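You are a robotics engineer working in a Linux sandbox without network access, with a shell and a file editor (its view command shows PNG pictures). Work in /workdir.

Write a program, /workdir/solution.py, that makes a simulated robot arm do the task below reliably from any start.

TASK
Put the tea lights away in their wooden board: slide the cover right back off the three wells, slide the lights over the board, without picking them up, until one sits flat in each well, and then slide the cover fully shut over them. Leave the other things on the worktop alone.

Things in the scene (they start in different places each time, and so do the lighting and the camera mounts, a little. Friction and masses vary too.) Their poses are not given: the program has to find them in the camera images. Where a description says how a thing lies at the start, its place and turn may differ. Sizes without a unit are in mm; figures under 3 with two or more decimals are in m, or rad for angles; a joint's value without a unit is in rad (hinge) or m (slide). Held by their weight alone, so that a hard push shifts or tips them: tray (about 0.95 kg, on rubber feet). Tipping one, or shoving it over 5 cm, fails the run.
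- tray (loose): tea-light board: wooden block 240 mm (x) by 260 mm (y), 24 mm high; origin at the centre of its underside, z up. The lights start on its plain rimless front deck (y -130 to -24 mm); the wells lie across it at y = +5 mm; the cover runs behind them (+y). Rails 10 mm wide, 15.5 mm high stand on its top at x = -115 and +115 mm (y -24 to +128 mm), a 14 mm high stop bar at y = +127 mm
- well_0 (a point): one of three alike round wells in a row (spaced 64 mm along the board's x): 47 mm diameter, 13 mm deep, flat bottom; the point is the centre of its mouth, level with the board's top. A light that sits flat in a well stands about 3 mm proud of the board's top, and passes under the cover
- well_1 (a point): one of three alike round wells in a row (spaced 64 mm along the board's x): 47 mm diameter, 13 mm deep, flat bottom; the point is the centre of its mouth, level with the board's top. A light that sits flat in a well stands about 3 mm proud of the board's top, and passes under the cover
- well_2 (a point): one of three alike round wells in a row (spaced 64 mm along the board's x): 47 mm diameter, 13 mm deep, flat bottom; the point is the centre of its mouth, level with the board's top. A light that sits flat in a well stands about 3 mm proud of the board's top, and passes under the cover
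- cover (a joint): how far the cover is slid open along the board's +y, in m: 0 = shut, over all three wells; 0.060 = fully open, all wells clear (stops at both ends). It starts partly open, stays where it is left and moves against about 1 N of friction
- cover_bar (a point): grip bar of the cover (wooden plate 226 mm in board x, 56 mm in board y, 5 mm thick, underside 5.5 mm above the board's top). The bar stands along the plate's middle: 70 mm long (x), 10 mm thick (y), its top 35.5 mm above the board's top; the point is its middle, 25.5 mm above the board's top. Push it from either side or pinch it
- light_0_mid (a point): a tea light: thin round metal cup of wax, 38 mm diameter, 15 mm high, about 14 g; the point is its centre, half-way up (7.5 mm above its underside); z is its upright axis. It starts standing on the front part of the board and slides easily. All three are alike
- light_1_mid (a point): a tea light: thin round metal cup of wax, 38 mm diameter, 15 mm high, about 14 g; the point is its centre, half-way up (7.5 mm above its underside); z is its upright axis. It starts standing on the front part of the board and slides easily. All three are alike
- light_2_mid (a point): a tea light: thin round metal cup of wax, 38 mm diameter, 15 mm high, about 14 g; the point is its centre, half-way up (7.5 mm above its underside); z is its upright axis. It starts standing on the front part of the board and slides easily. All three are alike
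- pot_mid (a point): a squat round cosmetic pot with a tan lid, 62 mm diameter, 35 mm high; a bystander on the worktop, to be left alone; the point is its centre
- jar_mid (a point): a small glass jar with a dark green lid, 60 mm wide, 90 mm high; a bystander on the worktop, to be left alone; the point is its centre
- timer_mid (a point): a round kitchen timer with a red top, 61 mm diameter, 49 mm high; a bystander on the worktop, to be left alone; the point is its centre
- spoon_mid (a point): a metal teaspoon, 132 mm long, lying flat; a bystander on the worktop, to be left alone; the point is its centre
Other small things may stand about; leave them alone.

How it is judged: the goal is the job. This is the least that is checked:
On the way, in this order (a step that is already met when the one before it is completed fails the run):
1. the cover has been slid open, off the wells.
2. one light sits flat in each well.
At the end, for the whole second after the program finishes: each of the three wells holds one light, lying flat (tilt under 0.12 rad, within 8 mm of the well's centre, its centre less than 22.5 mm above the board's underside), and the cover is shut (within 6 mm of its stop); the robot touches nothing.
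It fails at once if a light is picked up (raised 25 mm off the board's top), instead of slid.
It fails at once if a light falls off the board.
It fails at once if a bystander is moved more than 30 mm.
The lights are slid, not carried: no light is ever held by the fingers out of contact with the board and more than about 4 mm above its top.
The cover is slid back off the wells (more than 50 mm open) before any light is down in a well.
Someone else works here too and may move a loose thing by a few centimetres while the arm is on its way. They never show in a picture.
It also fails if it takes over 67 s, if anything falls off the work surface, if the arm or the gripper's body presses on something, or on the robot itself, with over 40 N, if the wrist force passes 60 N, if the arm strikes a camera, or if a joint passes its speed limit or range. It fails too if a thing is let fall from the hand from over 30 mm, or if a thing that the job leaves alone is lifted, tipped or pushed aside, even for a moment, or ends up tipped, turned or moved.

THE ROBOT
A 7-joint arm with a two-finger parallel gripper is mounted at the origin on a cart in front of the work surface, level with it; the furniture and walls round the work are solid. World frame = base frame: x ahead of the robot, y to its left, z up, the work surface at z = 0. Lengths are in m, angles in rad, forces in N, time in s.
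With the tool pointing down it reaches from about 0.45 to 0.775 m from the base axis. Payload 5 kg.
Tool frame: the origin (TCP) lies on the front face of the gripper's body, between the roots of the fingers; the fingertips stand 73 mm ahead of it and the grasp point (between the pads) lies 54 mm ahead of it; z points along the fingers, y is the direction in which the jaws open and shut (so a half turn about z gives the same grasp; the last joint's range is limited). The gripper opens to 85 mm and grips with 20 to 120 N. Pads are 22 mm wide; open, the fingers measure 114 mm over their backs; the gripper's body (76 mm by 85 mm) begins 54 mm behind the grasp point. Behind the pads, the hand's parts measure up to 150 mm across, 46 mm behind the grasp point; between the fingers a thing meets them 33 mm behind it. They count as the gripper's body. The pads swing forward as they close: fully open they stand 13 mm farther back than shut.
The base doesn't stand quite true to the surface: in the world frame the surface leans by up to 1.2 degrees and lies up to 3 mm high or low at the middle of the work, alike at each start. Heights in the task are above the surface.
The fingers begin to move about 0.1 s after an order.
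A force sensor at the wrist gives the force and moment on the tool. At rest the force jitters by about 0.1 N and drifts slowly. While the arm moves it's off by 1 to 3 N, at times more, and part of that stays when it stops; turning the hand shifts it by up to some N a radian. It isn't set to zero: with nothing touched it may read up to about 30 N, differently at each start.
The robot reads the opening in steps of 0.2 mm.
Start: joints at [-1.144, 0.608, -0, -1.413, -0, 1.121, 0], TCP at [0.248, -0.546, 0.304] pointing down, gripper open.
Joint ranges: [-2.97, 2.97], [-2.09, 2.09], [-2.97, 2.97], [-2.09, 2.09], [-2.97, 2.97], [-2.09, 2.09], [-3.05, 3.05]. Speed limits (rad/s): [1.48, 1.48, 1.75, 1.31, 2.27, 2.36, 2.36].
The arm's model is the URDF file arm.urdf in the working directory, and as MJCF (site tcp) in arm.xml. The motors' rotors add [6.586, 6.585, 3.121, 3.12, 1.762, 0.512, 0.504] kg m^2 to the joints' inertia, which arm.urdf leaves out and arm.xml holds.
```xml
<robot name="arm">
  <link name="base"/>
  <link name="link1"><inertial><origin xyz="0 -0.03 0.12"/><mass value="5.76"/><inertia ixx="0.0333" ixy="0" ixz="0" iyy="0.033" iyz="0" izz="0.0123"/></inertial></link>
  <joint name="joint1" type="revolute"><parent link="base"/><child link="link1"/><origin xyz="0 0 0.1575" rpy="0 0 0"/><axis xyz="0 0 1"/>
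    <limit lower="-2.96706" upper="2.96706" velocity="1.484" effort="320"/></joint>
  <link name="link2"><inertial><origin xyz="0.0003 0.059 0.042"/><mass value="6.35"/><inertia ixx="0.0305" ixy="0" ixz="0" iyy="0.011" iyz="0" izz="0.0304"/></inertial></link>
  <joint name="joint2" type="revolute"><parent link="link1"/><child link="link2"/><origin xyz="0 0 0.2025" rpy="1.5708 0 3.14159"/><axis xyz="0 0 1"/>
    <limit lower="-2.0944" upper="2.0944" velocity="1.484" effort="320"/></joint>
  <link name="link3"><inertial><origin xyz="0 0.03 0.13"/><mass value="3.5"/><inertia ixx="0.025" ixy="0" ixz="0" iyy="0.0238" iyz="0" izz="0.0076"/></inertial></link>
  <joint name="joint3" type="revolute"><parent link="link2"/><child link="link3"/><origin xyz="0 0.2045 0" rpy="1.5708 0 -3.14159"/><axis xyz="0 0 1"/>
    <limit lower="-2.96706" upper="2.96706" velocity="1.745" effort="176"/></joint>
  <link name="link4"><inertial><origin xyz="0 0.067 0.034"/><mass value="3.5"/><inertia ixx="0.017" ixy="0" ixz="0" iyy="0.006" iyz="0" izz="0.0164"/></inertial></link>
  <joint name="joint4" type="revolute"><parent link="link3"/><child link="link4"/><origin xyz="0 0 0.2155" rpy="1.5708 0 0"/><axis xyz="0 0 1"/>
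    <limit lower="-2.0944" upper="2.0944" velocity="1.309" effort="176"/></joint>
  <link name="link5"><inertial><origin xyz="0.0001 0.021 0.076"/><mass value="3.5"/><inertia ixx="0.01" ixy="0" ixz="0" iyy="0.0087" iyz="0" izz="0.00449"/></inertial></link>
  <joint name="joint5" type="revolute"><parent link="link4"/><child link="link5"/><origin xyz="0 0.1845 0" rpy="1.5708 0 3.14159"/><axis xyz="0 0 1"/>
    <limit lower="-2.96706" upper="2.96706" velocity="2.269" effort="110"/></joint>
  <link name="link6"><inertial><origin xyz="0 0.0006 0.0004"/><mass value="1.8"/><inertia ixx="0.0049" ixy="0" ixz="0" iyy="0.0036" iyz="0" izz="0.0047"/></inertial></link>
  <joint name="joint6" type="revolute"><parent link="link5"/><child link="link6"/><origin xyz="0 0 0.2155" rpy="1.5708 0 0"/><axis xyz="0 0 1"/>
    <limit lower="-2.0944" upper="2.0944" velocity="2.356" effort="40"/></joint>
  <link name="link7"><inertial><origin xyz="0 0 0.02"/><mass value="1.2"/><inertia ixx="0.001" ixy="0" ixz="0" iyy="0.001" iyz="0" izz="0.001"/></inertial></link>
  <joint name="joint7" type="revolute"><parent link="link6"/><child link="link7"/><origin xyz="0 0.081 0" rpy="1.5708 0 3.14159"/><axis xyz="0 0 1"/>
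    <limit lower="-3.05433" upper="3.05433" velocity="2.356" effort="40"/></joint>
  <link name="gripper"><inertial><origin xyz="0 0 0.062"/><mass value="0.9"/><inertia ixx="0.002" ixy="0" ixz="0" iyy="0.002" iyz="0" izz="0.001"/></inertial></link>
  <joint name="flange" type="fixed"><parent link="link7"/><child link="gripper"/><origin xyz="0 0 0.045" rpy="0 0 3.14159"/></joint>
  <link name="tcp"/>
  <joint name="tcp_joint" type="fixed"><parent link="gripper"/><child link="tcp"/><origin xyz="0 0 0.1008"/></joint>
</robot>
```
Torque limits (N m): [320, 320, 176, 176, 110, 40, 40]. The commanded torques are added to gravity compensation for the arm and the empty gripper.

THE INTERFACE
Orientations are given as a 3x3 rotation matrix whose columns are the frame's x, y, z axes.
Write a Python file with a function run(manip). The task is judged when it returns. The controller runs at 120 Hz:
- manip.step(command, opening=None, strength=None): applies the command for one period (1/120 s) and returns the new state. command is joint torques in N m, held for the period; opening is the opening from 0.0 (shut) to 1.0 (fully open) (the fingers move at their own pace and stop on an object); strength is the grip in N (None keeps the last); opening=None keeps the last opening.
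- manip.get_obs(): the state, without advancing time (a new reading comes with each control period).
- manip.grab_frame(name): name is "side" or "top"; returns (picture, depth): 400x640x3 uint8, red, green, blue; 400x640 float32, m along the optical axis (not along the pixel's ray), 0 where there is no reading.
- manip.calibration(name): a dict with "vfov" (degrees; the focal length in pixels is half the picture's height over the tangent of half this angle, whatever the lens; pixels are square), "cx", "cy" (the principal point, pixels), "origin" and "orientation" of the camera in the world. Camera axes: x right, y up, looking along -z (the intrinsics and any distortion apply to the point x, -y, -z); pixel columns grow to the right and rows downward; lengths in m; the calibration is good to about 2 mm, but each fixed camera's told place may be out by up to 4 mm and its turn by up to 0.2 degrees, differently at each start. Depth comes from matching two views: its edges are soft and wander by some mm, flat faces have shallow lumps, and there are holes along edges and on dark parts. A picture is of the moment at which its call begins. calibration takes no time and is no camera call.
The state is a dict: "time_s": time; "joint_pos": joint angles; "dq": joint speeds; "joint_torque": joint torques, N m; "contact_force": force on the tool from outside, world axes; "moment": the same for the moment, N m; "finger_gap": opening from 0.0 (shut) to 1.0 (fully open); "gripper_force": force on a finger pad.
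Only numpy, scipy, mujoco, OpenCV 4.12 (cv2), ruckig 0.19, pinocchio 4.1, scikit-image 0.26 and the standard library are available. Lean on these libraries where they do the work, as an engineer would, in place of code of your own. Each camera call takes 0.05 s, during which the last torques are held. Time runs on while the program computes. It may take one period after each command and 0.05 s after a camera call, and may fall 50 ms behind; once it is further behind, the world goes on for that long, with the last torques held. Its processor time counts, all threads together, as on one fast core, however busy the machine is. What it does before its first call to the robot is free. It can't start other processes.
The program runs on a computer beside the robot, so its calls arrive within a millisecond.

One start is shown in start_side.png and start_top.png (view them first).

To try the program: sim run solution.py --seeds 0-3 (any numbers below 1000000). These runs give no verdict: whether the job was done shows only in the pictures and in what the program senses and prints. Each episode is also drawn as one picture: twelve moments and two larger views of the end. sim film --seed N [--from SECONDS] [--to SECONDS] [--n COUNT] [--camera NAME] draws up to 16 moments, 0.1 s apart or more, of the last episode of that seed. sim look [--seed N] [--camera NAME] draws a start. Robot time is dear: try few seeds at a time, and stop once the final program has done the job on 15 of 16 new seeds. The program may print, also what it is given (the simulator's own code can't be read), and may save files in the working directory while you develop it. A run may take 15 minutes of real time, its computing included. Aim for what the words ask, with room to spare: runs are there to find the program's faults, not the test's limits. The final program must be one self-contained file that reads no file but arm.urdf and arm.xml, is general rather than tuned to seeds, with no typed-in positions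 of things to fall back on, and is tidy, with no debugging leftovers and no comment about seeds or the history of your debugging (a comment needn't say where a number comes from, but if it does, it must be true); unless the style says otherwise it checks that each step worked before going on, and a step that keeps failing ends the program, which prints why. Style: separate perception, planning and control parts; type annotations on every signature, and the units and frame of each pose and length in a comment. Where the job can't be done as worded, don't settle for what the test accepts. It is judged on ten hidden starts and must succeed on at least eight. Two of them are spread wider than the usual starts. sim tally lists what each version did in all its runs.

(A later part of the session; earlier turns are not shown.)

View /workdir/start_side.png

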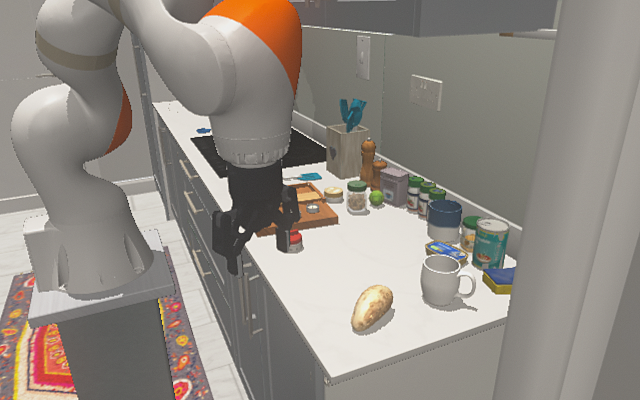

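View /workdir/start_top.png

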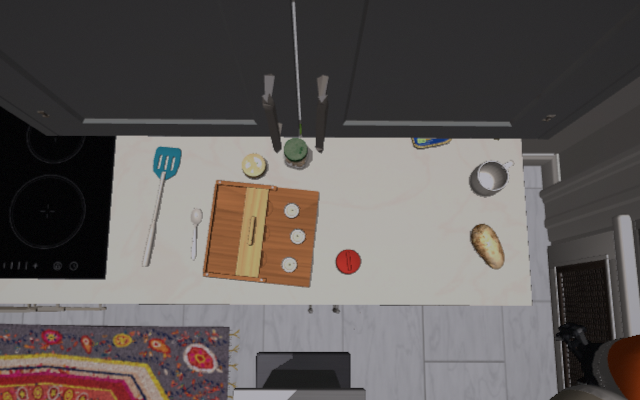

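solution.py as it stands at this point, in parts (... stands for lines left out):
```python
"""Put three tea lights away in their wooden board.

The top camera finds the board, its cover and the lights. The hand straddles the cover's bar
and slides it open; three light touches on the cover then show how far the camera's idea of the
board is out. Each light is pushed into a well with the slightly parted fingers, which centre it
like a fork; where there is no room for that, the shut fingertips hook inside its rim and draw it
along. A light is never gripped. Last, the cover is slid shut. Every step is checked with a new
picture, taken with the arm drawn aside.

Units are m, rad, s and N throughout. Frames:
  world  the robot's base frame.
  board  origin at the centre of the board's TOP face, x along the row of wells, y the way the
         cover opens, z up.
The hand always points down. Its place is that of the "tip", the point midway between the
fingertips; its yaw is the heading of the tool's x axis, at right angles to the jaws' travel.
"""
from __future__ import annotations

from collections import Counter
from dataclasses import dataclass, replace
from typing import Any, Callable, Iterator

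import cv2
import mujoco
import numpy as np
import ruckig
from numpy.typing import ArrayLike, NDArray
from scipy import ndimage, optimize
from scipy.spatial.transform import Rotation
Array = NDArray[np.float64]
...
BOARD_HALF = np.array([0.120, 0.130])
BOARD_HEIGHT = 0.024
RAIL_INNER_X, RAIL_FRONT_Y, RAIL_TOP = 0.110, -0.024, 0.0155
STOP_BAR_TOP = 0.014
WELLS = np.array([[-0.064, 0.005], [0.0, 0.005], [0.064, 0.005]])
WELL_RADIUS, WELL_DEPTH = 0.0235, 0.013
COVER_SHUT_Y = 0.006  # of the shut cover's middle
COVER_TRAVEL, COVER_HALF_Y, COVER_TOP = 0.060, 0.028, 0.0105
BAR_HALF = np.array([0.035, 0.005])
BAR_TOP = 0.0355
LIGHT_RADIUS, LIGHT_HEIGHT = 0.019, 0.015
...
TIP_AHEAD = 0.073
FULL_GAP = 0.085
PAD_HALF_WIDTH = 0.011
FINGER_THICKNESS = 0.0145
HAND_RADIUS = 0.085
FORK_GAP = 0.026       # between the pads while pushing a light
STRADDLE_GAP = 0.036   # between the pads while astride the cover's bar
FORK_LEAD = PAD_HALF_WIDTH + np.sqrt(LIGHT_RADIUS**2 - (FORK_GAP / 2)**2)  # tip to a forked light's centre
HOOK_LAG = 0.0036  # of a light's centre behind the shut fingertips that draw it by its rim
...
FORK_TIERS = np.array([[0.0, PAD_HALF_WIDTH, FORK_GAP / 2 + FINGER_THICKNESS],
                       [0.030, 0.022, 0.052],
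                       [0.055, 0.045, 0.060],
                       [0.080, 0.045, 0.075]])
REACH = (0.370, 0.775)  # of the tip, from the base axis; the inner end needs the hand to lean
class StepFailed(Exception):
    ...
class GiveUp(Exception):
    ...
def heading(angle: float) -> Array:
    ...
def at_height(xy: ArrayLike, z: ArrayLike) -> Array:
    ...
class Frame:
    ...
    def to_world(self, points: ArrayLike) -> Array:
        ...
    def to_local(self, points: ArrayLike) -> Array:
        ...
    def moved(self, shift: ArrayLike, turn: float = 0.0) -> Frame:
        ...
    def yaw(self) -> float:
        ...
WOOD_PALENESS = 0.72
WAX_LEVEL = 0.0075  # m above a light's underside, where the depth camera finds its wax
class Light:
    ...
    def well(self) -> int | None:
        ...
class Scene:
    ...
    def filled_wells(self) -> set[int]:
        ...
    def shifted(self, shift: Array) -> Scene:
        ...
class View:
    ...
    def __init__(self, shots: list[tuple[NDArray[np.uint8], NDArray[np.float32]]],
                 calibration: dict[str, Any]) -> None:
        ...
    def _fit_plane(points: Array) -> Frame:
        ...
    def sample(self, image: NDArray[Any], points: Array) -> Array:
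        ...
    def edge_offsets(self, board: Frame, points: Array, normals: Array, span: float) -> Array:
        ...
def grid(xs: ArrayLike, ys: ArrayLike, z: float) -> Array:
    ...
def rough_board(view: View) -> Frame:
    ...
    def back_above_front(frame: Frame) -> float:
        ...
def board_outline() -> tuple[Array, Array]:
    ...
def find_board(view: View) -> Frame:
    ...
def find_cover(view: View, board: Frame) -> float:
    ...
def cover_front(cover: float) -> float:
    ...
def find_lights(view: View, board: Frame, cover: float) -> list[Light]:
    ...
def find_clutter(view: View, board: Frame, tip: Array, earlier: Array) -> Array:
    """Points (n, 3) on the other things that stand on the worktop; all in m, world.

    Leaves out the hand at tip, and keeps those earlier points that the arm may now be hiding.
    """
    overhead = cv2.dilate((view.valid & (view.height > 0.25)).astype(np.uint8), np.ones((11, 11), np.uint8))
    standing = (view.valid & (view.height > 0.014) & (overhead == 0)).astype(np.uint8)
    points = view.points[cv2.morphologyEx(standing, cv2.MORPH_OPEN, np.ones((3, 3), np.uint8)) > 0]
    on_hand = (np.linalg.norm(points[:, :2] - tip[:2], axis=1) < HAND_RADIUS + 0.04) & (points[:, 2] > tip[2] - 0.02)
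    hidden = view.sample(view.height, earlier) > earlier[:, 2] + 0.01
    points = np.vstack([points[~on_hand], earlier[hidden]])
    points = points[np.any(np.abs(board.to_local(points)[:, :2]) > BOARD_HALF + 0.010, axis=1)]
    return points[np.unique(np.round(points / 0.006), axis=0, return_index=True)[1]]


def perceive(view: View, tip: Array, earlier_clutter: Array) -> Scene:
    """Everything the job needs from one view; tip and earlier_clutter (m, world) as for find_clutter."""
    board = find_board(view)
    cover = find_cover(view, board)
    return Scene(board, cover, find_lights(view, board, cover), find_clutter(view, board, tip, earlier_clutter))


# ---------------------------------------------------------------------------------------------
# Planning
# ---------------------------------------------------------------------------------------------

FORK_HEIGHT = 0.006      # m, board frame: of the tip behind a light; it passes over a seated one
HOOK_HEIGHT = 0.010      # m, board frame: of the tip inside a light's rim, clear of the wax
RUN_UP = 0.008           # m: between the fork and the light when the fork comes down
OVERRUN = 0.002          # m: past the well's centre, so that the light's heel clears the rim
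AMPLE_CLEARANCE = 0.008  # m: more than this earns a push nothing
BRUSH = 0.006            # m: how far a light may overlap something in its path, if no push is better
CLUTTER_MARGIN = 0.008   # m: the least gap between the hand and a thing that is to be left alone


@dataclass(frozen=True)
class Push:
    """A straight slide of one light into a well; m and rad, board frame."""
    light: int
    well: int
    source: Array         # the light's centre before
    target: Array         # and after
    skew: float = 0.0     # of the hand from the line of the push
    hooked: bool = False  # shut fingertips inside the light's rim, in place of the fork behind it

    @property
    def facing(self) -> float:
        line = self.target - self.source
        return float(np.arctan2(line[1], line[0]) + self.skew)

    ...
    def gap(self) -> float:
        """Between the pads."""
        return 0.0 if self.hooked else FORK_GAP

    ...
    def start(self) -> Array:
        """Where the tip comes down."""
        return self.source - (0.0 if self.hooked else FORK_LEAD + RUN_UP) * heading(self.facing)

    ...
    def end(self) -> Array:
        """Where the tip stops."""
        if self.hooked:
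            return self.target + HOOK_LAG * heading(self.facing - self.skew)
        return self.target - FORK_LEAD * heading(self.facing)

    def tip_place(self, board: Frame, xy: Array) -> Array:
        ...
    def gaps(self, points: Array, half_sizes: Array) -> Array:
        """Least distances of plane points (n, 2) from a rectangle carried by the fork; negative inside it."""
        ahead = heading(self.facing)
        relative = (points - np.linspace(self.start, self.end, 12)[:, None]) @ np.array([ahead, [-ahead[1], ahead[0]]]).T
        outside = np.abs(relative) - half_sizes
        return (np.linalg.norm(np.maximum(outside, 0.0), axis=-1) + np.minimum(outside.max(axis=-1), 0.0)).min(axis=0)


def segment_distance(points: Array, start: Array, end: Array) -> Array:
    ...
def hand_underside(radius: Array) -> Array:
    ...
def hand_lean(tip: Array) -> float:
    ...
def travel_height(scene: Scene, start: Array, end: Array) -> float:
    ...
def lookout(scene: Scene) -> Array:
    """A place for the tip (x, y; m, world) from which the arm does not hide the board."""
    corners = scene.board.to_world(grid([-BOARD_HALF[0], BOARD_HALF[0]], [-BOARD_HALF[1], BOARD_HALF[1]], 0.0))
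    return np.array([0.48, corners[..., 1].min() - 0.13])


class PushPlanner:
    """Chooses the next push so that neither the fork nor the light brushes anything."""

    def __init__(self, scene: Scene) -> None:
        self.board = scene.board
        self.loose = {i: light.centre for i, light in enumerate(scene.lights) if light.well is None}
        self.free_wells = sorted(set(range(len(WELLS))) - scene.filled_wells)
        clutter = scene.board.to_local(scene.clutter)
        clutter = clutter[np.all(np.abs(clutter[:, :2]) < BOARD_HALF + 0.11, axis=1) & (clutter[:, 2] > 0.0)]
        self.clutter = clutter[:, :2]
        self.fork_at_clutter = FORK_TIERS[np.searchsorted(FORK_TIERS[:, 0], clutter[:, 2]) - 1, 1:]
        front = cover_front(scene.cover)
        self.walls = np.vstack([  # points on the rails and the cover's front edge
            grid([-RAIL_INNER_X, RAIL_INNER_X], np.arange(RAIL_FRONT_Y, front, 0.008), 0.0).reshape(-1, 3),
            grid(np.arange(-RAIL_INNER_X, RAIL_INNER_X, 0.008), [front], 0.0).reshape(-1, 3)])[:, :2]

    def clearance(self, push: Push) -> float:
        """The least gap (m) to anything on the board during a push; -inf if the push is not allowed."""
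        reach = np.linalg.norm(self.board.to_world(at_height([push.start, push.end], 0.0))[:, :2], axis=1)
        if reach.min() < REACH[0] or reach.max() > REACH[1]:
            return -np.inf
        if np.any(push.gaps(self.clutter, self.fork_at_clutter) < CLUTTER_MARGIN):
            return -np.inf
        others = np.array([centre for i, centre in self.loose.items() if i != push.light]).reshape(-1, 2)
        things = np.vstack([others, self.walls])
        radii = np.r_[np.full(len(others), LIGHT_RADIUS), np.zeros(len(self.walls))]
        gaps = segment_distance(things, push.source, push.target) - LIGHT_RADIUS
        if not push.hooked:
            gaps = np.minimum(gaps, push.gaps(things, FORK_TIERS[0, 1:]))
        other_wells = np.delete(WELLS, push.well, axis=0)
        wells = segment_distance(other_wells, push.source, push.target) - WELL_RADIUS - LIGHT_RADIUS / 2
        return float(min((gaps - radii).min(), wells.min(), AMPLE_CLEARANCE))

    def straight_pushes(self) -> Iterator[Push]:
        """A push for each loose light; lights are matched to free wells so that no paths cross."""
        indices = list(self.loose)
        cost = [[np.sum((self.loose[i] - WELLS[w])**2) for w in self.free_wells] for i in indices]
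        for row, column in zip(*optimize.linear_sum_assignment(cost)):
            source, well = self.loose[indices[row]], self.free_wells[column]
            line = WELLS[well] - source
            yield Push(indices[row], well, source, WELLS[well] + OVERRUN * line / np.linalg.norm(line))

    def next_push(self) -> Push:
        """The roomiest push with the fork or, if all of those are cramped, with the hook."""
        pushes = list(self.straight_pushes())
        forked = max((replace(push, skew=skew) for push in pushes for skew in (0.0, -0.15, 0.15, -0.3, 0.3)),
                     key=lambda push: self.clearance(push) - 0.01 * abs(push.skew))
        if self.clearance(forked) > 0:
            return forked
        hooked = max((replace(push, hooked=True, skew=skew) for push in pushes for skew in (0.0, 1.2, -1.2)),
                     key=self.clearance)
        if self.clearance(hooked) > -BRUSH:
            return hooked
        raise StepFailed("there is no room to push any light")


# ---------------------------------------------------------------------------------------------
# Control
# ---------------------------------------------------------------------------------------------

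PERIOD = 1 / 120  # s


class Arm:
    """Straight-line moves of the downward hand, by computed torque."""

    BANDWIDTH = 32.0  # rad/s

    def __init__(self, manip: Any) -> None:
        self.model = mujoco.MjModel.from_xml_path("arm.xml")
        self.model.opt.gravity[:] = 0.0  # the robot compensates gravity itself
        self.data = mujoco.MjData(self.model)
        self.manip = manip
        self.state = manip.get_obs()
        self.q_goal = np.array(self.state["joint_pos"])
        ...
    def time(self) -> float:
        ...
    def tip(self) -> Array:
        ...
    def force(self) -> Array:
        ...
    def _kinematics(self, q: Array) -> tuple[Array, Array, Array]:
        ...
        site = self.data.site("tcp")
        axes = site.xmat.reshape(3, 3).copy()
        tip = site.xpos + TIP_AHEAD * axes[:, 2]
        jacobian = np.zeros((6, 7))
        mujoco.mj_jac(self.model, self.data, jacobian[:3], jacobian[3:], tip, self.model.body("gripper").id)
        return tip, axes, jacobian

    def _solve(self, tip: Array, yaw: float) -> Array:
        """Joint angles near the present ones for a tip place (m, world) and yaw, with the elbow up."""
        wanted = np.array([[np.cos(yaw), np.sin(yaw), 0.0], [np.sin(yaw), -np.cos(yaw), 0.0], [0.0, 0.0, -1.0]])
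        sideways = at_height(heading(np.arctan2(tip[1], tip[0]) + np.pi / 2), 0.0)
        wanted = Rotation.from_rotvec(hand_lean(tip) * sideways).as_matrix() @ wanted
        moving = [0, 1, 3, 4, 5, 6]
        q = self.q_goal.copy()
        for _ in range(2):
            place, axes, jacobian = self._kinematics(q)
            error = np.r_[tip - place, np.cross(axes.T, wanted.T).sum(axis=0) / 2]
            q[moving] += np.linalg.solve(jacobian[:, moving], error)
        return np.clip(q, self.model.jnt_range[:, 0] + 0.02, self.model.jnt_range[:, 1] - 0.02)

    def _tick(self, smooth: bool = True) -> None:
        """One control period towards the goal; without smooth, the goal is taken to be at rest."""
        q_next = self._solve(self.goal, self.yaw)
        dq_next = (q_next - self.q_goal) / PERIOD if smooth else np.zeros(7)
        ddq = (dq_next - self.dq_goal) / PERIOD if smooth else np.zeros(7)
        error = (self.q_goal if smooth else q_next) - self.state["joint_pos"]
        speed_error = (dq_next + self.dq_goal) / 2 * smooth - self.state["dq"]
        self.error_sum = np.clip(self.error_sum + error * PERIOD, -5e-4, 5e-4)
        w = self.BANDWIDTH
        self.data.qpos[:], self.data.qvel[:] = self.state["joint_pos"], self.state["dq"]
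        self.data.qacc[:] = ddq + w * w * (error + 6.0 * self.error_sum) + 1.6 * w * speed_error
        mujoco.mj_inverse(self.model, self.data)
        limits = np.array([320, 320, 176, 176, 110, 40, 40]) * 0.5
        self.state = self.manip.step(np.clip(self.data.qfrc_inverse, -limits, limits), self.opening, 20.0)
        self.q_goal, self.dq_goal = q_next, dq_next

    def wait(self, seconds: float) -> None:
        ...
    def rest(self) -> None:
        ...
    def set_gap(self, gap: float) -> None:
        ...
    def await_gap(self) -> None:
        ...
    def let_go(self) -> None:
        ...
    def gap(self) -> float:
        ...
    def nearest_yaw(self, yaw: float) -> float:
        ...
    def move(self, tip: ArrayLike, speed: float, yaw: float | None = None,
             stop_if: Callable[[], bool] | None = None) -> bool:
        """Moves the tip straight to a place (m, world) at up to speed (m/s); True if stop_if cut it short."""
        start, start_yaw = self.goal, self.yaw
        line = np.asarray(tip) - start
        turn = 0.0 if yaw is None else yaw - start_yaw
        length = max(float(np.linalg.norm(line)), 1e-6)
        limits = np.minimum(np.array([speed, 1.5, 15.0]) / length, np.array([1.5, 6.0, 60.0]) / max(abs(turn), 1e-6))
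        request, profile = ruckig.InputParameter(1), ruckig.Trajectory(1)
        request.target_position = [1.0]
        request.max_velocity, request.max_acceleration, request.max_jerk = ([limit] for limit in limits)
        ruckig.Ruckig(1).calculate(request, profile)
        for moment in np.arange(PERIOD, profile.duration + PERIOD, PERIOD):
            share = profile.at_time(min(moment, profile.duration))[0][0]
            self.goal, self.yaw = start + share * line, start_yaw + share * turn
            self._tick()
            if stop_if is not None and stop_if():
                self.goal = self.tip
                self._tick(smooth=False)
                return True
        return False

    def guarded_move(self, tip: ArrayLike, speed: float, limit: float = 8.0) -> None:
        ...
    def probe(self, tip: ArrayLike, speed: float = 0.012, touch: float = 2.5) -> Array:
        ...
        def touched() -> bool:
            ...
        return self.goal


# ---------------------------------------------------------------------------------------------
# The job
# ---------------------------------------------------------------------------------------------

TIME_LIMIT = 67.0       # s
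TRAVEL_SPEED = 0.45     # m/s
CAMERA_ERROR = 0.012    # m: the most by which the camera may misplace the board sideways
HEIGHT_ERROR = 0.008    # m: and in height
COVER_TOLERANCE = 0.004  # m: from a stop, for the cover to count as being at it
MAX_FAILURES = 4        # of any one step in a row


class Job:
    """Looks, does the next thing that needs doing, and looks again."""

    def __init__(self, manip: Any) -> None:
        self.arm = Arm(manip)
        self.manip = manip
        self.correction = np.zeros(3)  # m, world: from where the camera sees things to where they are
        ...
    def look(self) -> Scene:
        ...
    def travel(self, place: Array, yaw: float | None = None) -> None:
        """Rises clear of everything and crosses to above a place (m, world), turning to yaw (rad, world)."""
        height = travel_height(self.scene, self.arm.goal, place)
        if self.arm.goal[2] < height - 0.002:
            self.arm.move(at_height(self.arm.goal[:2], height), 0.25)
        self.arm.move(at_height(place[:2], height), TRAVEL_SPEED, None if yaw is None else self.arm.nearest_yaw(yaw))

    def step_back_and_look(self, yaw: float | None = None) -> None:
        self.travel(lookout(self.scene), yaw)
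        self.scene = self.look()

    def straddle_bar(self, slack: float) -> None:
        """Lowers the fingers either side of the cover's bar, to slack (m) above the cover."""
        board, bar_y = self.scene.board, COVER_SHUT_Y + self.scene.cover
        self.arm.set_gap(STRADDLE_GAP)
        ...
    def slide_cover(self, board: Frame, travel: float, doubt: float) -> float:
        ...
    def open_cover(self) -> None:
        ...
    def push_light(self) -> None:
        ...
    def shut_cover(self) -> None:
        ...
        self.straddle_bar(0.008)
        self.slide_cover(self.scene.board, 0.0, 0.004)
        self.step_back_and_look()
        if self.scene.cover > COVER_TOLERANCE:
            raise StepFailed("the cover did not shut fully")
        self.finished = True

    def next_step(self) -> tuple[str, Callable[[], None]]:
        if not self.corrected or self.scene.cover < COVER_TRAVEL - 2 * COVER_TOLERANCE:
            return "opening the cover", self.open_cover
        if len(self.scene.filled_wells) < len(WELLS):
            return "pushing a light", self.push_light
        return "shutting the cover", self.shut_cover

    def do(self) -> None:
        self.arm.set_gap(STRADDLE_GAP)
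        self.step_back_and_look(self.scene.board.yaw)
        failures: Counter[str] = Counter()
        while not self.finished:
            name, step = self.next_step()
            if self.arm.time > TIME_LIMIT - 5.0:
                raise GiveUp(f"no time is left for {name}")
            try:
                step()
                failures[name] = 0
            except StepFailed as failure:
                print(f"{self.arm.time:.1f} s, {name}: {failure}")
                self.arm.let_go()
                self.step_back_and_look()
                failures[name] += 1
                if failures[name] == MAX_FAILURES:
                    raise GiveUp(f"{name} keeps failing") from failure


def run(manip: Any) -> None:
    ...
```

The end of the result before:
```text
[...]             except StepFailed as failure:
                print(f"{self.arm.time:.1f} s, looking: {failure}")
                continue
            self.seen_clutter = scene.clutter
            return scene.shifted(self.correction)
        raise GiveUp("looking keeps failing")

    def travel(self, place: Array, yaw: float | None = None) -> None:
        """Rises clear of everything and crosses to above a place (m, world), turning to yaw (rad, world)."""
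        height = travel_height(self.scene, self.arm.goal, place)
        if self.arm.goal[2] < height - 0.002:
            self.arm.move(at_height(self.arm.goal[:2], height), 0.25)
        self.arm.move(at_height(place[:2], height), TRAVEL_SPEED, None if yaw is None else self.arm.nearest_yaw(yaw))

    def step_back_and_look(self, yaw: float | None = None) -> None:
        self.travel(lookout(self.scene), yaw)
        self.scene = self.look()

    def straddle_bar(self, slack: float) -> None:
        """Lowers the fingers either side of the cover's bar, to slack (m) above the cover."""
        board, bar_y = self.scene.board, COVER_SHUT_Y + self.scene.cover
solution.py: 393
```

```bash
cd /workdir; python - <<'E'
s=open('solution.py').read()
def R(a,b):
    global s
    assert s.count(a)==1,a
    s=s.replace(a,b)
def B(a,b,new):
    global s
    i=s.index(a);j=s.index(b,i)
    s=s[:i]+new+s[j:]
R("""    overhead = cv2.dilate""","""    def by_hand(places: Array) -> NDArray[np.bool_]:
        near = np.linalg.norm(places[:, :2] - tip[:2], axis=1) < HAND_RADIUS + 0.04
        return near & (places[:, 2] > tip[2] - 0.02)

    overhead = cv2.dilate""")
B("    on_hand = (np","    hidden = ","")
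R("points[~on_hand], earlier[hidden]","points[~by_hand(points)], earlier[hidden | by_hand(earlier)]")
R("""        relative = (points - np.linspace(self.start, self.end, 12)[:, None]) @ np.array([ahead, [-ahead[1], ahead[0]]]).T
""","""        axes = np.array([ahead, [-ahead[1], ahead[0]]]).T
        relative = (points - np.linspace(self.start, self.end, 12)[:, None]) @ axes
""")
B("TIME_LIMIT = ","class Job","""TIME_LIMIT = 67.0        # s
TRAVEL_SPEED = 0.45      # m/s
CAMERA_ERROR = 0.012     # m: the most by which the camera may misplace the board sideways
HEIGHT_ERROR = 0.010     # m: and in height
COVER_TOLERANCE = 0.004  # m: from a stop, for the cover to count as being at it
MAX_FAILURES = 4         # of any one step in a row


""")
R("three light touches","three gentle touches")
R("The hand always points down.","The hand points down, leaning a little only near the base.")
R("Its place is that of the \"tip\", the point midway between the\nfingertips; its yaw is the heading of the tool's x axis, at right angles to the jaws' travel.","Its place is that of the \"tip\", the\npoint midway between the fingertips; its yaw is the heading of the tool's x axis, at right angles\nto the jaws' travel.")
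R("""    def step_back_and_look(self, yaw: float | None = None) -> None:
""",'''    def step_back_and_look(self, yaw: float | None = None) -> None:
        """Draws the arm aside, turning the hand to yaw (rad, world), and renews the scene."""
''')
R("""    def next_step(self) -> tuple[str, Callable[[], None]]:
""",'''    def next_step(self) -> tuple[str, Callable[[], None]]:
        """The name and the action of the step that the scene calls for."""
''')
R("""    def do(self) -> None:
""",'''    def do(self) -> None:
        """Works until the job is done; raises GiveUp if a step keeps failing or time runs out."""
''')
R("Least distances of plane points (n, 2) from a rectangle carried by the fork; negative inside it.","Least distances of points (n, 2) from a rectangle carried by the hand (m, board frame); negative inside.")
R('"""Where the tip comes down."""','"""Where the tip comes down (m, board frame)."""')
R('"""Where the tip stops."""','"""Where the tip stops (m, board frame)."""')
R('"""Between the pads."""','"""Between the pads (m)."""')
R("    def facing(self) -> float:\n",'    def facing(self) -> float:\n        """The hand\'s yaw (rad, board frame)."""\n')
open('solution.py','w').write(s)
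E
sed -n '/def straddle_bar/,$p' solution.py; sim run solution.py --seeds 100-107
```

```text
    def straddle_bar(self, slack: float) -> None:
        """Lowers the fingers either side of the cover's bar, to slack (m) above the cover."""
        board, bar_y = self.scene.board, COVER_SHUT_Y + self.scene.cover
        self.arm.set_gap(STRADDLE_GAP)
        self.travel(board.to_world([0.0, bar_y, BAR_TOP]), board.yaw)
        self.arm.await_gap()
        self.arm.move(board.to_world([0.0, bar_y, BAR_TOP + HEIGHT_ERROR]), 0.1)
        self.arm.guarded_move(board.to_world([0.0, bar_y, COVER_TOP + slack]), 0.035)

    def slide_cover(self, board: Frame, travel: float, doubt: float) -> float:
        """Slides the straddled cover to its stop at travel (m), which is known to within doubt (m).

        Returns where the bar's middle was felt to stop (m, board y).
        """
        x, y, z = board.to_local(self.arm.goal)
        way = 1.0 if travel > COVER_TRAVEL / 2 else -1.0
        play = self.arm.gap / 2 - BAR_HALF[1]
        stop_y = COVER_SHUT_Y + travel + way * play
        if way * (stop_y - y) > doubt:
            self.arm.guarded_move(board.to_world([x, stop_y - way * doubt, z]), 0.04, limit=6.0)
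        felt_y = board.to_local(self.arm.probe(board.to_world([x, stop_y + way * doubt, z])))[1] - way * play
        self.arm.move(board.to_world([x, felt_y, z]), 0.08)
        return float(felt_y)

    def open_cover(self) -> None:
        """Slides the cover open, and corrects the camera by touching the cover along all three axes."""
        arm, board = self.arm, self.scene.board
        self.straddle_bar(HEIGHT_ERROR)
        bar_y = board.to_local(arm.goal)[1]
        error_z = board.to_local(arm.probe(board.to_world([0.0, bar_y, COVER_TOP - HEIGHT_ERROR])))[2] - COVER_TOP
        level = COVER_TOP + error_z + 0.008
        arm.move(board.to_world([0.0, bar_y, level]), 0.08)

        bar_y = self.slide_cover(board, COVER_TRAVEL, CAMERA_ERROR)
        error_y = bar_y - COVER_SHUT_Y - COVER_TRAVEL

        side = -np.sign(board.to_local(np.zeros(3))[0])  # the bar's end farther from the robot
        end_x = side * (BAR_HALF[0] + PAD_HALF_WIDTH)
        arm.guarded_move(board.to_world([end_x + side * (CAMERA_ERROR + 0.002), bar_y, level]), 0.1)
        arm.set_gap(0.0)
        arm.await_gap()
        felt_x = board.to_local(arm.probe(board.to_world([end_x - side * CAMERA_ERROR, bar_y, level])))[0]
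        arm.move(board.to_world([felt_x + side * 0.004, bar_y, level]), 0.08)
        felt_origin = board.to_world([felt_x - end_x, error_y, error_z])

        self.step_back_and_look(board.yaw + np.pi / 2)
        if np.linalg.norm(self.scene.board.origin - board.origin) > 0.004:
            raise StepFailed("the board was moved meanwhile")
        if self.scene.cover < COVER_TRAVEL - COVER_TOLERANCE:
            raise StepFailed("the cover did not open fully")
        shift = felt_origin - self.scene.board.origin
        self.scene, self.correction, self.corrected = self.scene.shifted(shift), self.correction + shift, True

    def push_light(self) -> None:
        """Makes the next push, and checks that the light arrived."""
        arm, board = self.arm, self.scene.board
        if len(self.scene.lights) != len(WELLS):
            raise StepFailed(f"{len(self.scene.lights)} lights are in sight")
        push = PushPlanner(self.scene).next_push()
        start, end = push.tip_place(board, push.start), push.tip_place(board, push.end)
        along = (end - start) / np.linalg.norm(end - start)
        arm.set_gap(push.gap)
        self.travel(start, board.yaw + push.facing)
        arm.await_gap()
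        arm.guarded_move(start + [0.0, 0.0, LIGHT_HEIGHT], 0.12)
        arm.guarded_move(start, 0.035, limit=5.0)
        if np.linalg.norm(end - start) > 0.030:
            arm.guarded_move(end - 0.020 * along, 0.05, limit=6.0)
        arm.guarded_move(end, 0.025, limit=5.0)
        arm.wait(0.15)
        arm.move(end - 0.003 * along, 0.05)
        self.step_back_and_look()
        if push.well not in self.scene.filled_wells:
            raise StepFailed("the light did not settle in its well")

    def shut_cover(self) -> None:
        """Slides the cover shut, and checks that it is."""
        self.straddle_bar(0.008)
        self.slide_cover(self.scene.board, 0.0, 0.004)
        self.step_back_and_look()
        if self.scene.cover > COVER_TOLERANCE:
            raise StepFailed("the cover did not shut fully")
        self.finished = True

    def next_step(self) -> tuple[str, Callable[[], None]]:
        """The name and the action of the step that the scene calls for."""
        if not self.corrected or self.scene.cover < COVER_TRAVEL - 2 * COVER_TOLERANCE:
            return "opening the cover", self.open_cover
        if len(self.scene.filled_wells) < len(WELLS):
            return "pushing a light", self.push_light
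        return "shutting the cover", self.shut_cover

    def do(self) -> None:
        """Works until the job is done; raises GiveUp if a step keeps failing or time runs out."""
        self.arm.set_gap(STRADDLE_GAP)
        self.step_back_and_look(self.scene.board.yaw)
        failures: Counter[str] = Counter()
        while not self.finished:
            name, step = self.next_step()
            if self.arm.time > TIME_LIMIT - 5.0:
                raise GiveUp(f"no time is left for {name}")
            try:
                step()
                failures[name] = 0
            except StepFailed as failure:
                print(f"{self.arm.time:.1f} s, {name}: {failure}")
                self.arm.let_go()
                self.step_back_and_look()
                failures[name] += 1
                if failures[name] == MAX_FAILURES:
                    raise GiveUp(f"{name} keeps failing") from failure


def run(manip: Any) -> None:
    cv2.setNumThreads(1)
    try:
        job = Job(manip)
        job.do()
        print(f"Done in {job.arm.time:.1f} s: three lights seated, cover shut.")
    except GiveUp as reason:
        print(f"Stopped: {reason}.")
seed 100: ran (40.77 s, 0.17 s of it while the program computed)
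  peaks (forces smoothed over 0.04 s; joint_speed as a share of its limit): {'wrist_N': 5.09, 'joint_speed': 0.78}
  printed:
    Done in 39.3 s: three lights seated, cover shut.
seed 101: ran (39.7 s, 0.16 s of it while the program computed)
  peaks (forces smoothed over 0.04 s; joint_speed as a share of its limit): {'wrist_N': 5.12, 'joint_speed': 0.65}
  printed:
    Done in 38.3 s: three lights seated, cover shut.
seed 102: ran (39.8 s, 0.12 s of it while the program computed)
  peaks (forces smoothed over 0.04 s; joint_speed as a share of its limit): {'wrist_N': 4.4, 'joint_speed': 0.82}
  printed:
    Done in 38.4 s: three lights seated, cover shut.
seed 103: ran (39.13 s, 0.16 s of it while the program computed)
  peaks (forces smoothed over 0.04 s; joint_speed as a share of its limit): {'wrist_N': 4.08, 'joint_speed': 0.62}
  printed:
    Done in 37.7 s: three lights seated, cover shut.
seed 104: ran (39.13 s, 0.11 s of it while the program computed)
  peaks (forces smoothed over 0.04 s; joint_speed as a share of its limit): {'wrist_N': 4.58, 'joint_speed': 0.64}
  printed:
    Done in 37.7 s: three lights seated, cover shut.
seed 105: ran (39.72 s, 0.31 s of it while the program computed)
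  peaks (forces smoothed over 0.04 s; joint_speed as a share of its limit): {'wrist_N': 3.79, 'joint_speed': 0.82}
  printed:
    Done in 38.3 s: three lights seated, cover shut.
seed 106: ran (38.83 s, 0.22 s of it while the program computed)
  peaks (forces smoothed over 0.04 s; joint_speed as a share of its limit): {'wrist_N': 3.75, 'joint_speed': 0.76}
  printed:
    Done in 37.4 s: three lights seated, cover shut.
seed 107: ran (39.78 s, 0.23 s of it while the program computed)
  peaks (forces smoothed over 0.04 s; joint_speed as a share of its limit): {'wrist_N': 4.13, 'joint_speed': 0.78}
  printed:
    Done in 38.4 s: three lights seated, cover shut.
seed 100 drawn, picture: /workdir/pics/film_34_100.png
seed 101 drawn, picture: /workdir/pics/film_34_101.png
seed 102 drawn, picture: /workdir/pics/film_34_102.png
seed 103 drawn, picture: /workdir/pics/film_34_103.png
seed 104 drawn, picture: /workdir/pics/film_34_104.png
seed 105 drawn, picture: /workdir/pics/film_34_105.png
seed 106 drawn, picture: /workdir/pics/film_34_106.png
seed 107 drawn, picture: /workdir/pics/film_34_107.png
8 run
```

```bash
cd /workdir; sim run solution.py --seeds 108-115 | grep -v drawn; sim tally solution.py
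```

```text
seed 108: ran (40.38 s, 0.25 s of it while the program computed)
  peaks (forces smoothed over 0.04 s; joint_speed as a share of its limit): {'wrist_N': 5.25, 'joint_speed': 0.9}
  printed:
    Done in 39.0 s: three lights seated, cover shut.
seed 109: ran (40.08 s, 0.19 s of it while the program computed)
  peaks (forces smoothed over 0.04 s; joint_speed as a share of its limit): {'wrist_N': 5.04, 'joint_speed': 0.67}
  printed:
    Done in 38.7 s: three lights seated, cover shut.
seed 110: ran (38.98 s, 0.21 s of it while the program computed)
  peaks (forces smoothed over 0.04 s; joint_speed as a share of its limit): {'wrist_N': 4.73, 'joint_speed': 0.64}
  printed:
    Done in 37.5 s: three lights seated, cover shut.
seed 111: ran (40.49 s, 0.17 s of it while the program computed)
  peaks (forces smoothed over 0.04 s; joint_speed as a share of its limit): {'wrist_N': 4.3, 'joint_speed': 0.85}
  printed:
    Done in 39.1 s: three lights seated, cover shut.
seed 112: ran (39.86 s, 0.3 s of it while the program computed)
  peaks (forces smoothed over 0.04 s; joint_speed as a share of its limit): {'wrist_N': 3.68, 'joint_speed': 0.65}
  printed:
    Done in 38.5 s: three lights seated, cover shut.
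seed 113: ran (40.03 s, 0.24 s of it while the program computed)
  peaks (forces smoothed over 0.04 s; joint_speed as a share of its limit): {'wrist_N': 3.66, 'joint_speed': 0.81}
  printed:
    Done in 38.6 s: three lights seated, cover shut.
seed 114: ran (39.38 s, 0.06 s of it while the program computed)
  peaks (forces smoothed over 0.04 s; joint_speed as a share of its limit): {'wrist_N': 3.66, 'joint_speed': 0.65}
  printed:
    Done in 38.0 s: three lights seated, cover shut.
seed 115: ran (39.61 s, 0.13 s of it while the program computed)
  peaks (forces smoothed over 0.04 s; joint_speed as a share of its limit): {'wrist_N': 4.62, 'joint_speed': 0.6}
  printed:
    Done in 38.2 s: three lights seated, cover shut.
8 run
versions 1-1: 1 runs
version 2, cap.py: 11 runs, on seeds 1-11; peak wrist force 0 N, highest fall 0 mm, largest shift of a thing to be left alone 0 mm
version 3, dev.py: 1 runs, on seeds 0; peak wrist force 6 N, highest fall 2 mm, largest shift of a thing to be left alone 0 mm
version 4, dev.py: 5 runs, on seeds 1-4,11; peak wrist force 6 N, highest fall 2 mm, largest shift of a thing to be left alone 0 mm
version 5, devA.py: 1 runs, on seeds 5; peak wrist force 10 N, highest fall 1 mm, largest shift of a thing to be left alone 0 mm
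version 6, devB.py: 1 runs, on seeds 6; peak wrist force 15 N, highest fall 0 mm, largest shift of a thing to be left alone 0 mm
version 7, devC.py: 1 runs, on seeds 7; peak wrist force 6 N, highest fall 2 mm, largest shift of a thing to be left alone 0 mm
version 8, devA.py: 1 runs, on seeds 8; peak wrist force 6 N, highest fall 1 mm, largest shift of a thing to be left alone 0 mm
version 9, devB.py: 1 runs, on seeds 10; peak wrist force 8 N, highest fall 1 mm, largest shift of a thing to be left alone 0 mm
version 10, devC.py: 1 runs, on seeds 7; peak wrist force 6 N, highest fall 0 mm, largest shift of a thing to be left alone 0 mm
version 11, devB.py: 1 runs, on seeds 10; peak wrist force 4 N, highest fall 2 mm, largest shift of a thing to be left alone 0 mm
version 12, devC.py: 1 runs, on seeds 11; peak wrist force 5 N, highest fall 2 mm, largest shift of a thing to be left alone 0 mm
version 13, solution.py as it stands: 16 runs, on seeds 100-115; peak wrist force 5 N, highest fall 2 mm, largest shift of a thing to be left alone 0 mm
```

```bash
cd /workdir; cat > t7.py <<'E'
import numpy as np,mujoco,solution as S
class M:
    def __init__(s):
        s.m=mujoco.MjModel.from_xml_path('arm.xml');s.m.opt.gravity[:]=0;s.m.opt.timestep=1/480;s.d=mujoco.MjData(s.m);s.d.qpos[:]=[-1.144,.608,0,-1.413,0,1.121,0];s.v=np.zeros(7);s.q=np.zeros(7)
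    def get_obs(s): return dict(time_s=s.d.time,joint_pos=s.d.qpos.copy(),dq=s.d.qvel.copy(),contact_force=np.zeros(3),finger_gap=1.)
    def step(s,t,*a):
        s.d.qfrc_applied[:]=t;mujoco.mj_step(s.m,s.d,4);s.v=np.maximum(s.v,abs(s.d.qvel));s.q=np.maximum(s.q,abs(s.d.qpos));return s.get_obs()
m=M();a=S.Arm(m);r=np.random.default_rng(0);e=0
for i in range(60):
    a.move([.48,r.uniform(-.42,-.15),.08],.45,a.nearest_yaw(r.uniform(-3,3)))
    p=r.uniform(.37,.72)*S.heading(r.uniform(-.4,.4))
    a.move([*p,.08],.45,a.nearest_yaw(r.uniform(-3,3)));a.move([*p,.03],.12);e=max(e,np.linalg.norm(a.tip-a.goal));a.move([*p,.08],.25)
print((m.v/[1.48,1.48,1.75,1.31,2.27,2.36,2.36]).round(2),(m.m.jnt_range[:,1]-m.q).round(3),e,m.d.time/60)
E
python t7.py; python - <<'E'
s=open('solution.py').read()
def R(a,b):
    global s
    assert s.count(a)==1,a
    s=s.replace(a,b)
R("    BANDWIDTH = 32.0  # rad/s\n","""    BANDWIDTH = 32.0  # rad/s
    JOINT_SPEEDS = 0.65 * np.array([1.48, 1.48, 1.75, 1.31, 2.27, 2.36, 2.36])  # rad/s: a share of the limits
    TORQUES = 0.5 * np.array([320, 320, 176, 176, 110, 40, 40])                 # N m: a share of the limits
""")
R("""        limits = np.array([320, 320, 176, 176, 110, 40, 40]) * 0.5
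        self.state = self.manip.step(np.clip(self.data.qfrc_inverse, -limits, limits), self.opening, 20.0)
""","""        torques = np.clip(self.data.qfrc_inverse, -self.TORQUES, self.TORQUES)
        self.state = self.manip.step(torques, self.opening, 20.0)
""")
R("def _solve(self, tip: Array, yaw: float)","def _solve(self, tip: Array, yaw: float, near: Array)")
R("Joint angles near the present ones for a tip place (m, world) and yaw, with the elbow up.","Joint angles (rad) close to near for a tip place (m, world) and yaw (rad, world), with the elbow up.")
R("q = self.q_goal.copy()","q = near.copy()")
R("self._solve(self.goal, self.yaw)","self._solve(self.goal, self.yaw, self.q_goal)")
R("    def _tick(",'''    def _top_rate(self, line: Array, turn: float) -> float:
        """The greatest share of a move (m and rad, world) that the joints can cover per second."""
        pieces = 8
        path = [self.q_goal]
        for share in np.arange(1, pieces + 1) / pieces:
            path.append(self._solve(self.goal + share * line, self.yaw + share * turn, path[-1]))
        return float(np.min(self.JOINT_SPEEDS / (pieces * np.abs(np.diff(path, axis=0)) + 1e-6)))

    def _tick(''')
R("        request, profile = ruckig","        limits[0] = min(limits[0], self._top_rate(line, turn))\n        request, profile = ruckig")
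open('solution.py','w').write(s)
E
python t7.py; python - <<'E'
import t7,time,numpy as np
t=time.process_time()
for _ in range(50): t7.a._top_rate(np.array([.1,0,0]),.3)
print((time.process_time()-t)/50)
E
```

```text
[0.75 0.51 0.   1.17 0.   0.38 1.05] [1.823 0.97  2.967 0.038 2.967 0.973 0.561] 5.651231853025921e-05 3.6498611111084767
[0.64 0.34 0.   0.63 0.   0.33 0.65] [1.823 0.97  2.967 0.038 2.967 0.973 0.561] 5.65045890053649e-05 3.9433333333304317
[0.64 0.34 0.   0.63 0.   0.33 0.65] [1.823 0.97  2.967 0.038 2.967 0.973 0.561] 5.65045890053649e-05 3.9433333333304317
0.0024441190599999983
```

```bash
cd /workdir; sim run solution.py --seeds 200-207 | grep -v -e drawn -e printed; sim run solution.py --seeds 208-215 | grep -v -e drawn -e printed; sim tally solution.py | tail -1; python - <<'E'
import cv2,glob,numpy as np
ims=[cv2.imread(sorted(glob.glob(f'pics/film_*_{s}.png'))[-1])[790:1030,160:460] for s in range(200,216)]
cv2.imwrite('m.png',cv2.resize(np.vstack([np.hstack(ims[i:i+4]) for i in range(0,16,4)]),None,fx=1.3,fy=1.3))
E
```

View /workdir/m.png

```text
seed 200: ran (40.49 s, 0.1 s of it while the program computed)
  peaks (forces smoothed over 0.04 s; joint_speed as a share of its limit): {'wrist_N': 4.82, 'joint_speed': 0.6}
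    Done in 39.1 s: three lights seated, cover shut.
seed 201: ran (39.93 s, 0.16 s of it while the program computed)
  peaks (forces smoothed over 0.04 s; joint_speed as a share of its limit): {'wrist_N': 4.8, 'joint_speed': 0.6}
    Done in 38.5 s: three lights seated, cover shut.
seed 202: ran (40.44 s, 0.18 s of it while the program computed)
  peaks (forces smoothed over 0.04 s; joint_speed as a share of its limit): {'wrist_N': 3.53, 'joint_speed': 0.6}
    Done in 39.0 s: three lights seated, cover shut.
seed 203: ran (40.0 s, 0.28 s of it while the program computed)
  peaks (forces smoothed over 0.04 s; joint_speed as a share of its limit): {'wrist_N': 5.18, 'joint_speed': 0.59}
    Done in 38.6 s: three lights seated, cover shut.
seed 204: ran (40.8 s, 0.25 s of it while the program computed)
  peaks (forces smoothed over 0.04 s; joint_speed as a share of its limit): {'wrist_N': 4.05, 'joint_speed': 0.61}
    Done in 39.4 s: three lights seated, cover shut.
seed 205: ran (39.63 s, 0.33 s of it while the program computed)
  peaks (forces smoothed over 0.04 s; joint_speed as a share of its limit): {'wrist_N': 3.9, 'joint_speed': 0.6}
    Done in 38.2 s: three lights seated, cover shut.
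seed 206: ran (39.42 s, 0.34 s of it while the program computed)
  peaks (forces smoothed over 0.04 s; joint_speed as a share of its limit): {'wrist_N': 3.92, 'joint_speed': 0.61}
    Done in 38.0 s: three lights seated, cover shut.
seed 207: ran (40.21 s, 0.1 s of it while the program computed)
  peaks (forces smoothed over 0.04 s; joint_speed as a share of its limit): {'wrist_N': 3.87, 'joint_speed': 0.61}
    Done in 38.8 s: three lights seated, cover shut.
8 run
seed 208: ran (39.5 s, 0.26 s of it while the program computed)
  peaks (forces smoothed over 0.04 s; joint_speed as a share of its limit): {'wrist_N': 4.57, 'joint_speed': 0.61}
    Done in 38.1 s: three lights seated, cover shut.
seed 209: ran (39.99 s, 0.29 s of it while the program computed)
  peaks (forces smoothed over 0.04 s; joint_speed as a share of its limit): {'wrist_N': 5.9, 'joint_speed': 0.61}
    Done in 38.5 s: three lights seated, cover shut.
seed 210: ran (41.3 s, 0.15 s of it while the program computed)
  peaks (forces smoothed over 0.04 s; joint_speed as a share of its limit): {'wrist_N': 4.78, 'joint_speed': 0.64}
    Done in 39.9 s: three lights seated, cover shut.
seed 211: ran (39.78 s, 0.18 s of it while the program computed)
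  peaks (forces smoothed over 0.04 s; joint_speed as a share of its limit): {'wrist_N': 3.98, 'joint_speed': 0.62}
    Done in 38.4 s: three lights seated, cover shut.
seed 212: ran (39.5 s, 0.16 s of it while the program computed)
  peaks (forces smoothed over 0.04 s; joint_speed as a share of its limit): {'wrist_N': 3.54, 'joint_speed': 0.59}
    Done in 38.1 s: three lights seated, cover shut.
seed 213: ran (40.02 s, 0.12 s of it while the program computed)
  peaks (forces smoothed over 0.04 s; joint_speed as a share of its limit): {'wrist_N': 3.26, 'joint_speed': 0.62}
    Done in 38.6 s: three lights seated, cover shut.
seed 214: ran (40.46 s, 0.28 s of it while the program computed)
  peaks (forces smoothed over 0.04 s; joint_speed as a share of its limit): {'wrist_N': 4.04, 'joint_speed': 0.6}
    Done in 39.1 s: three lights seated, cover shut.
seed 215: ran (38.92 s, 0.16 s of it while the program computed)
  peaks (forces smoothed over 0.04 s; joint_speed as a share of its limit): {'wrist_N': 4.31, 'joint_speed': 0.57}
    Done in 37.5 s: three lights seated, cover shut.
8 run
version 14, solution.py as it stands: 16 runs, on seeds 200-215; peak wrist force 6 N, highest fall 2 mm, largest shift of a thing to be left alone 0 mm
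```

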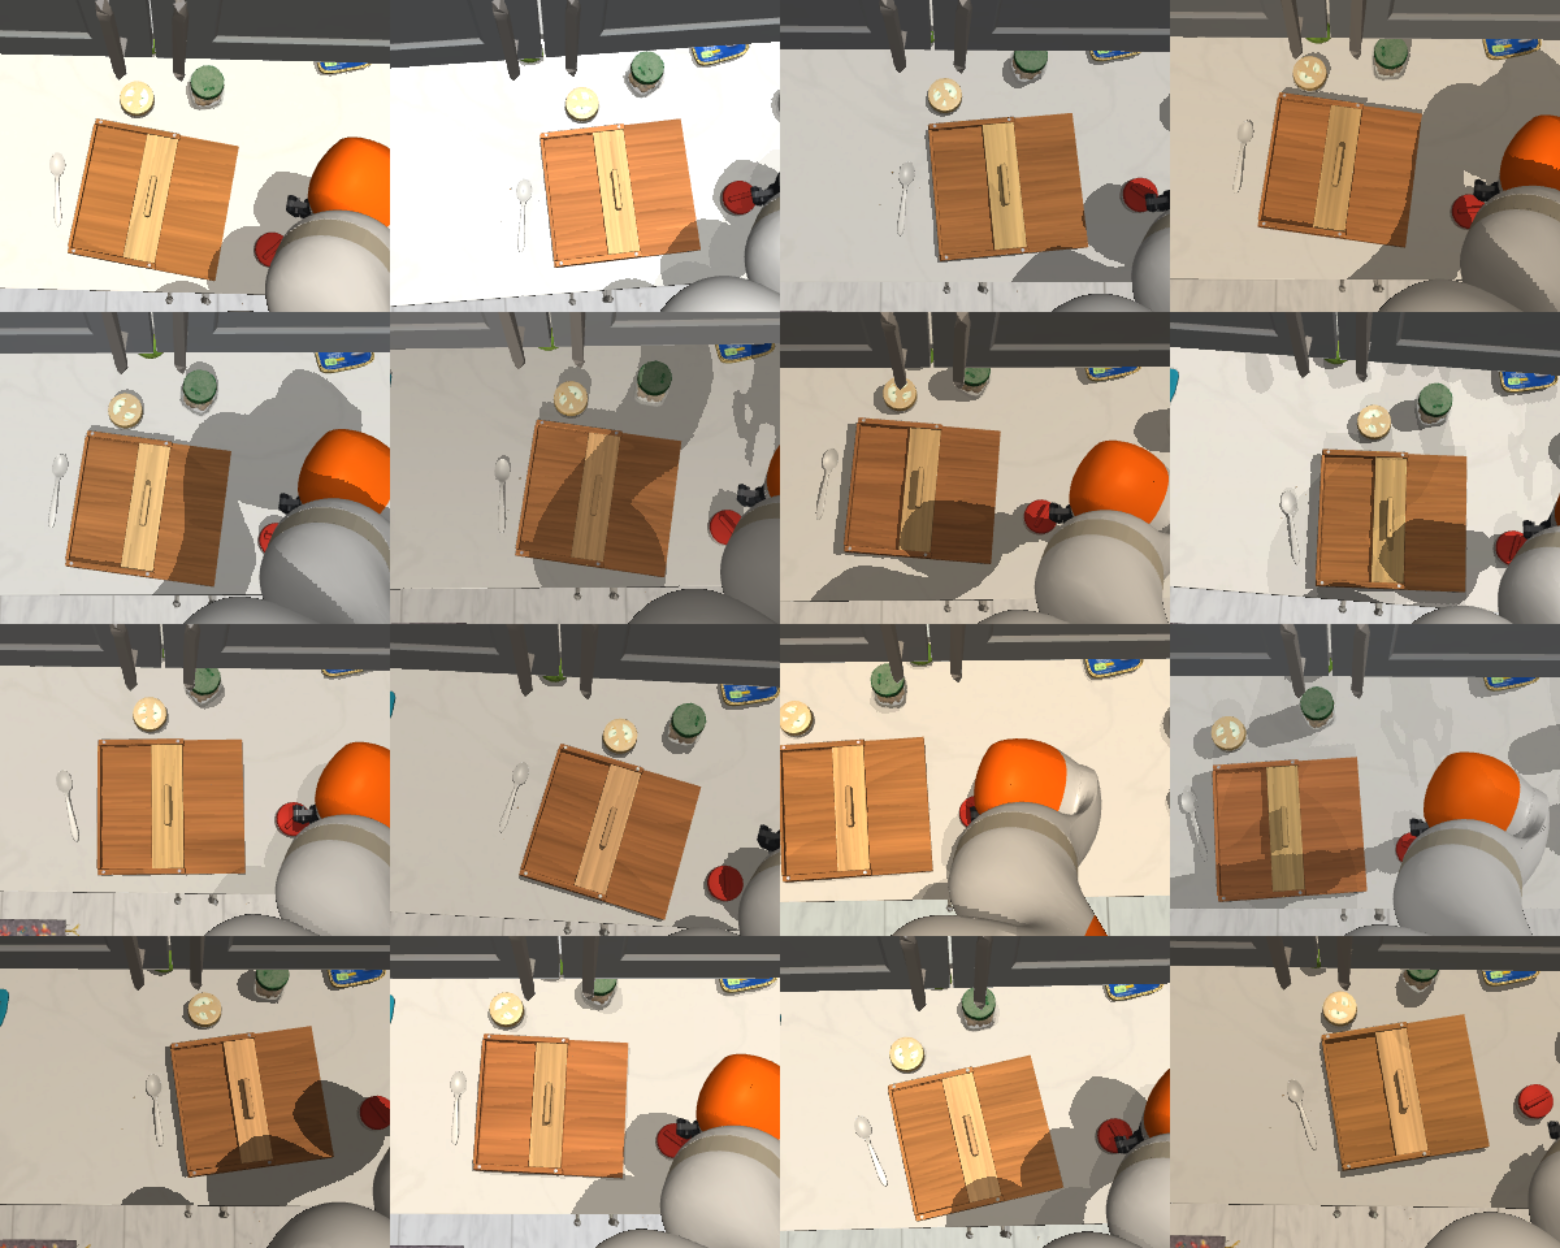

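```bash
cd /workdir; rm -rf cap.py dev*.py hook.txt inj.txt t?.py tp.py u.py v.py pl.py m.png m2.png data logs __pycache__; ls; sim tally solution.py | tail -1
```

```text
arm.urdf
arm.xml
pics
solution.py
start_side.png
start_top.png
version 14, solution.py as it stands: 16 runs, on seeds 200-215; peak wrist force 6 N, highest fall 2 mm, largest shift of a thing to be left alone 0 mm
```

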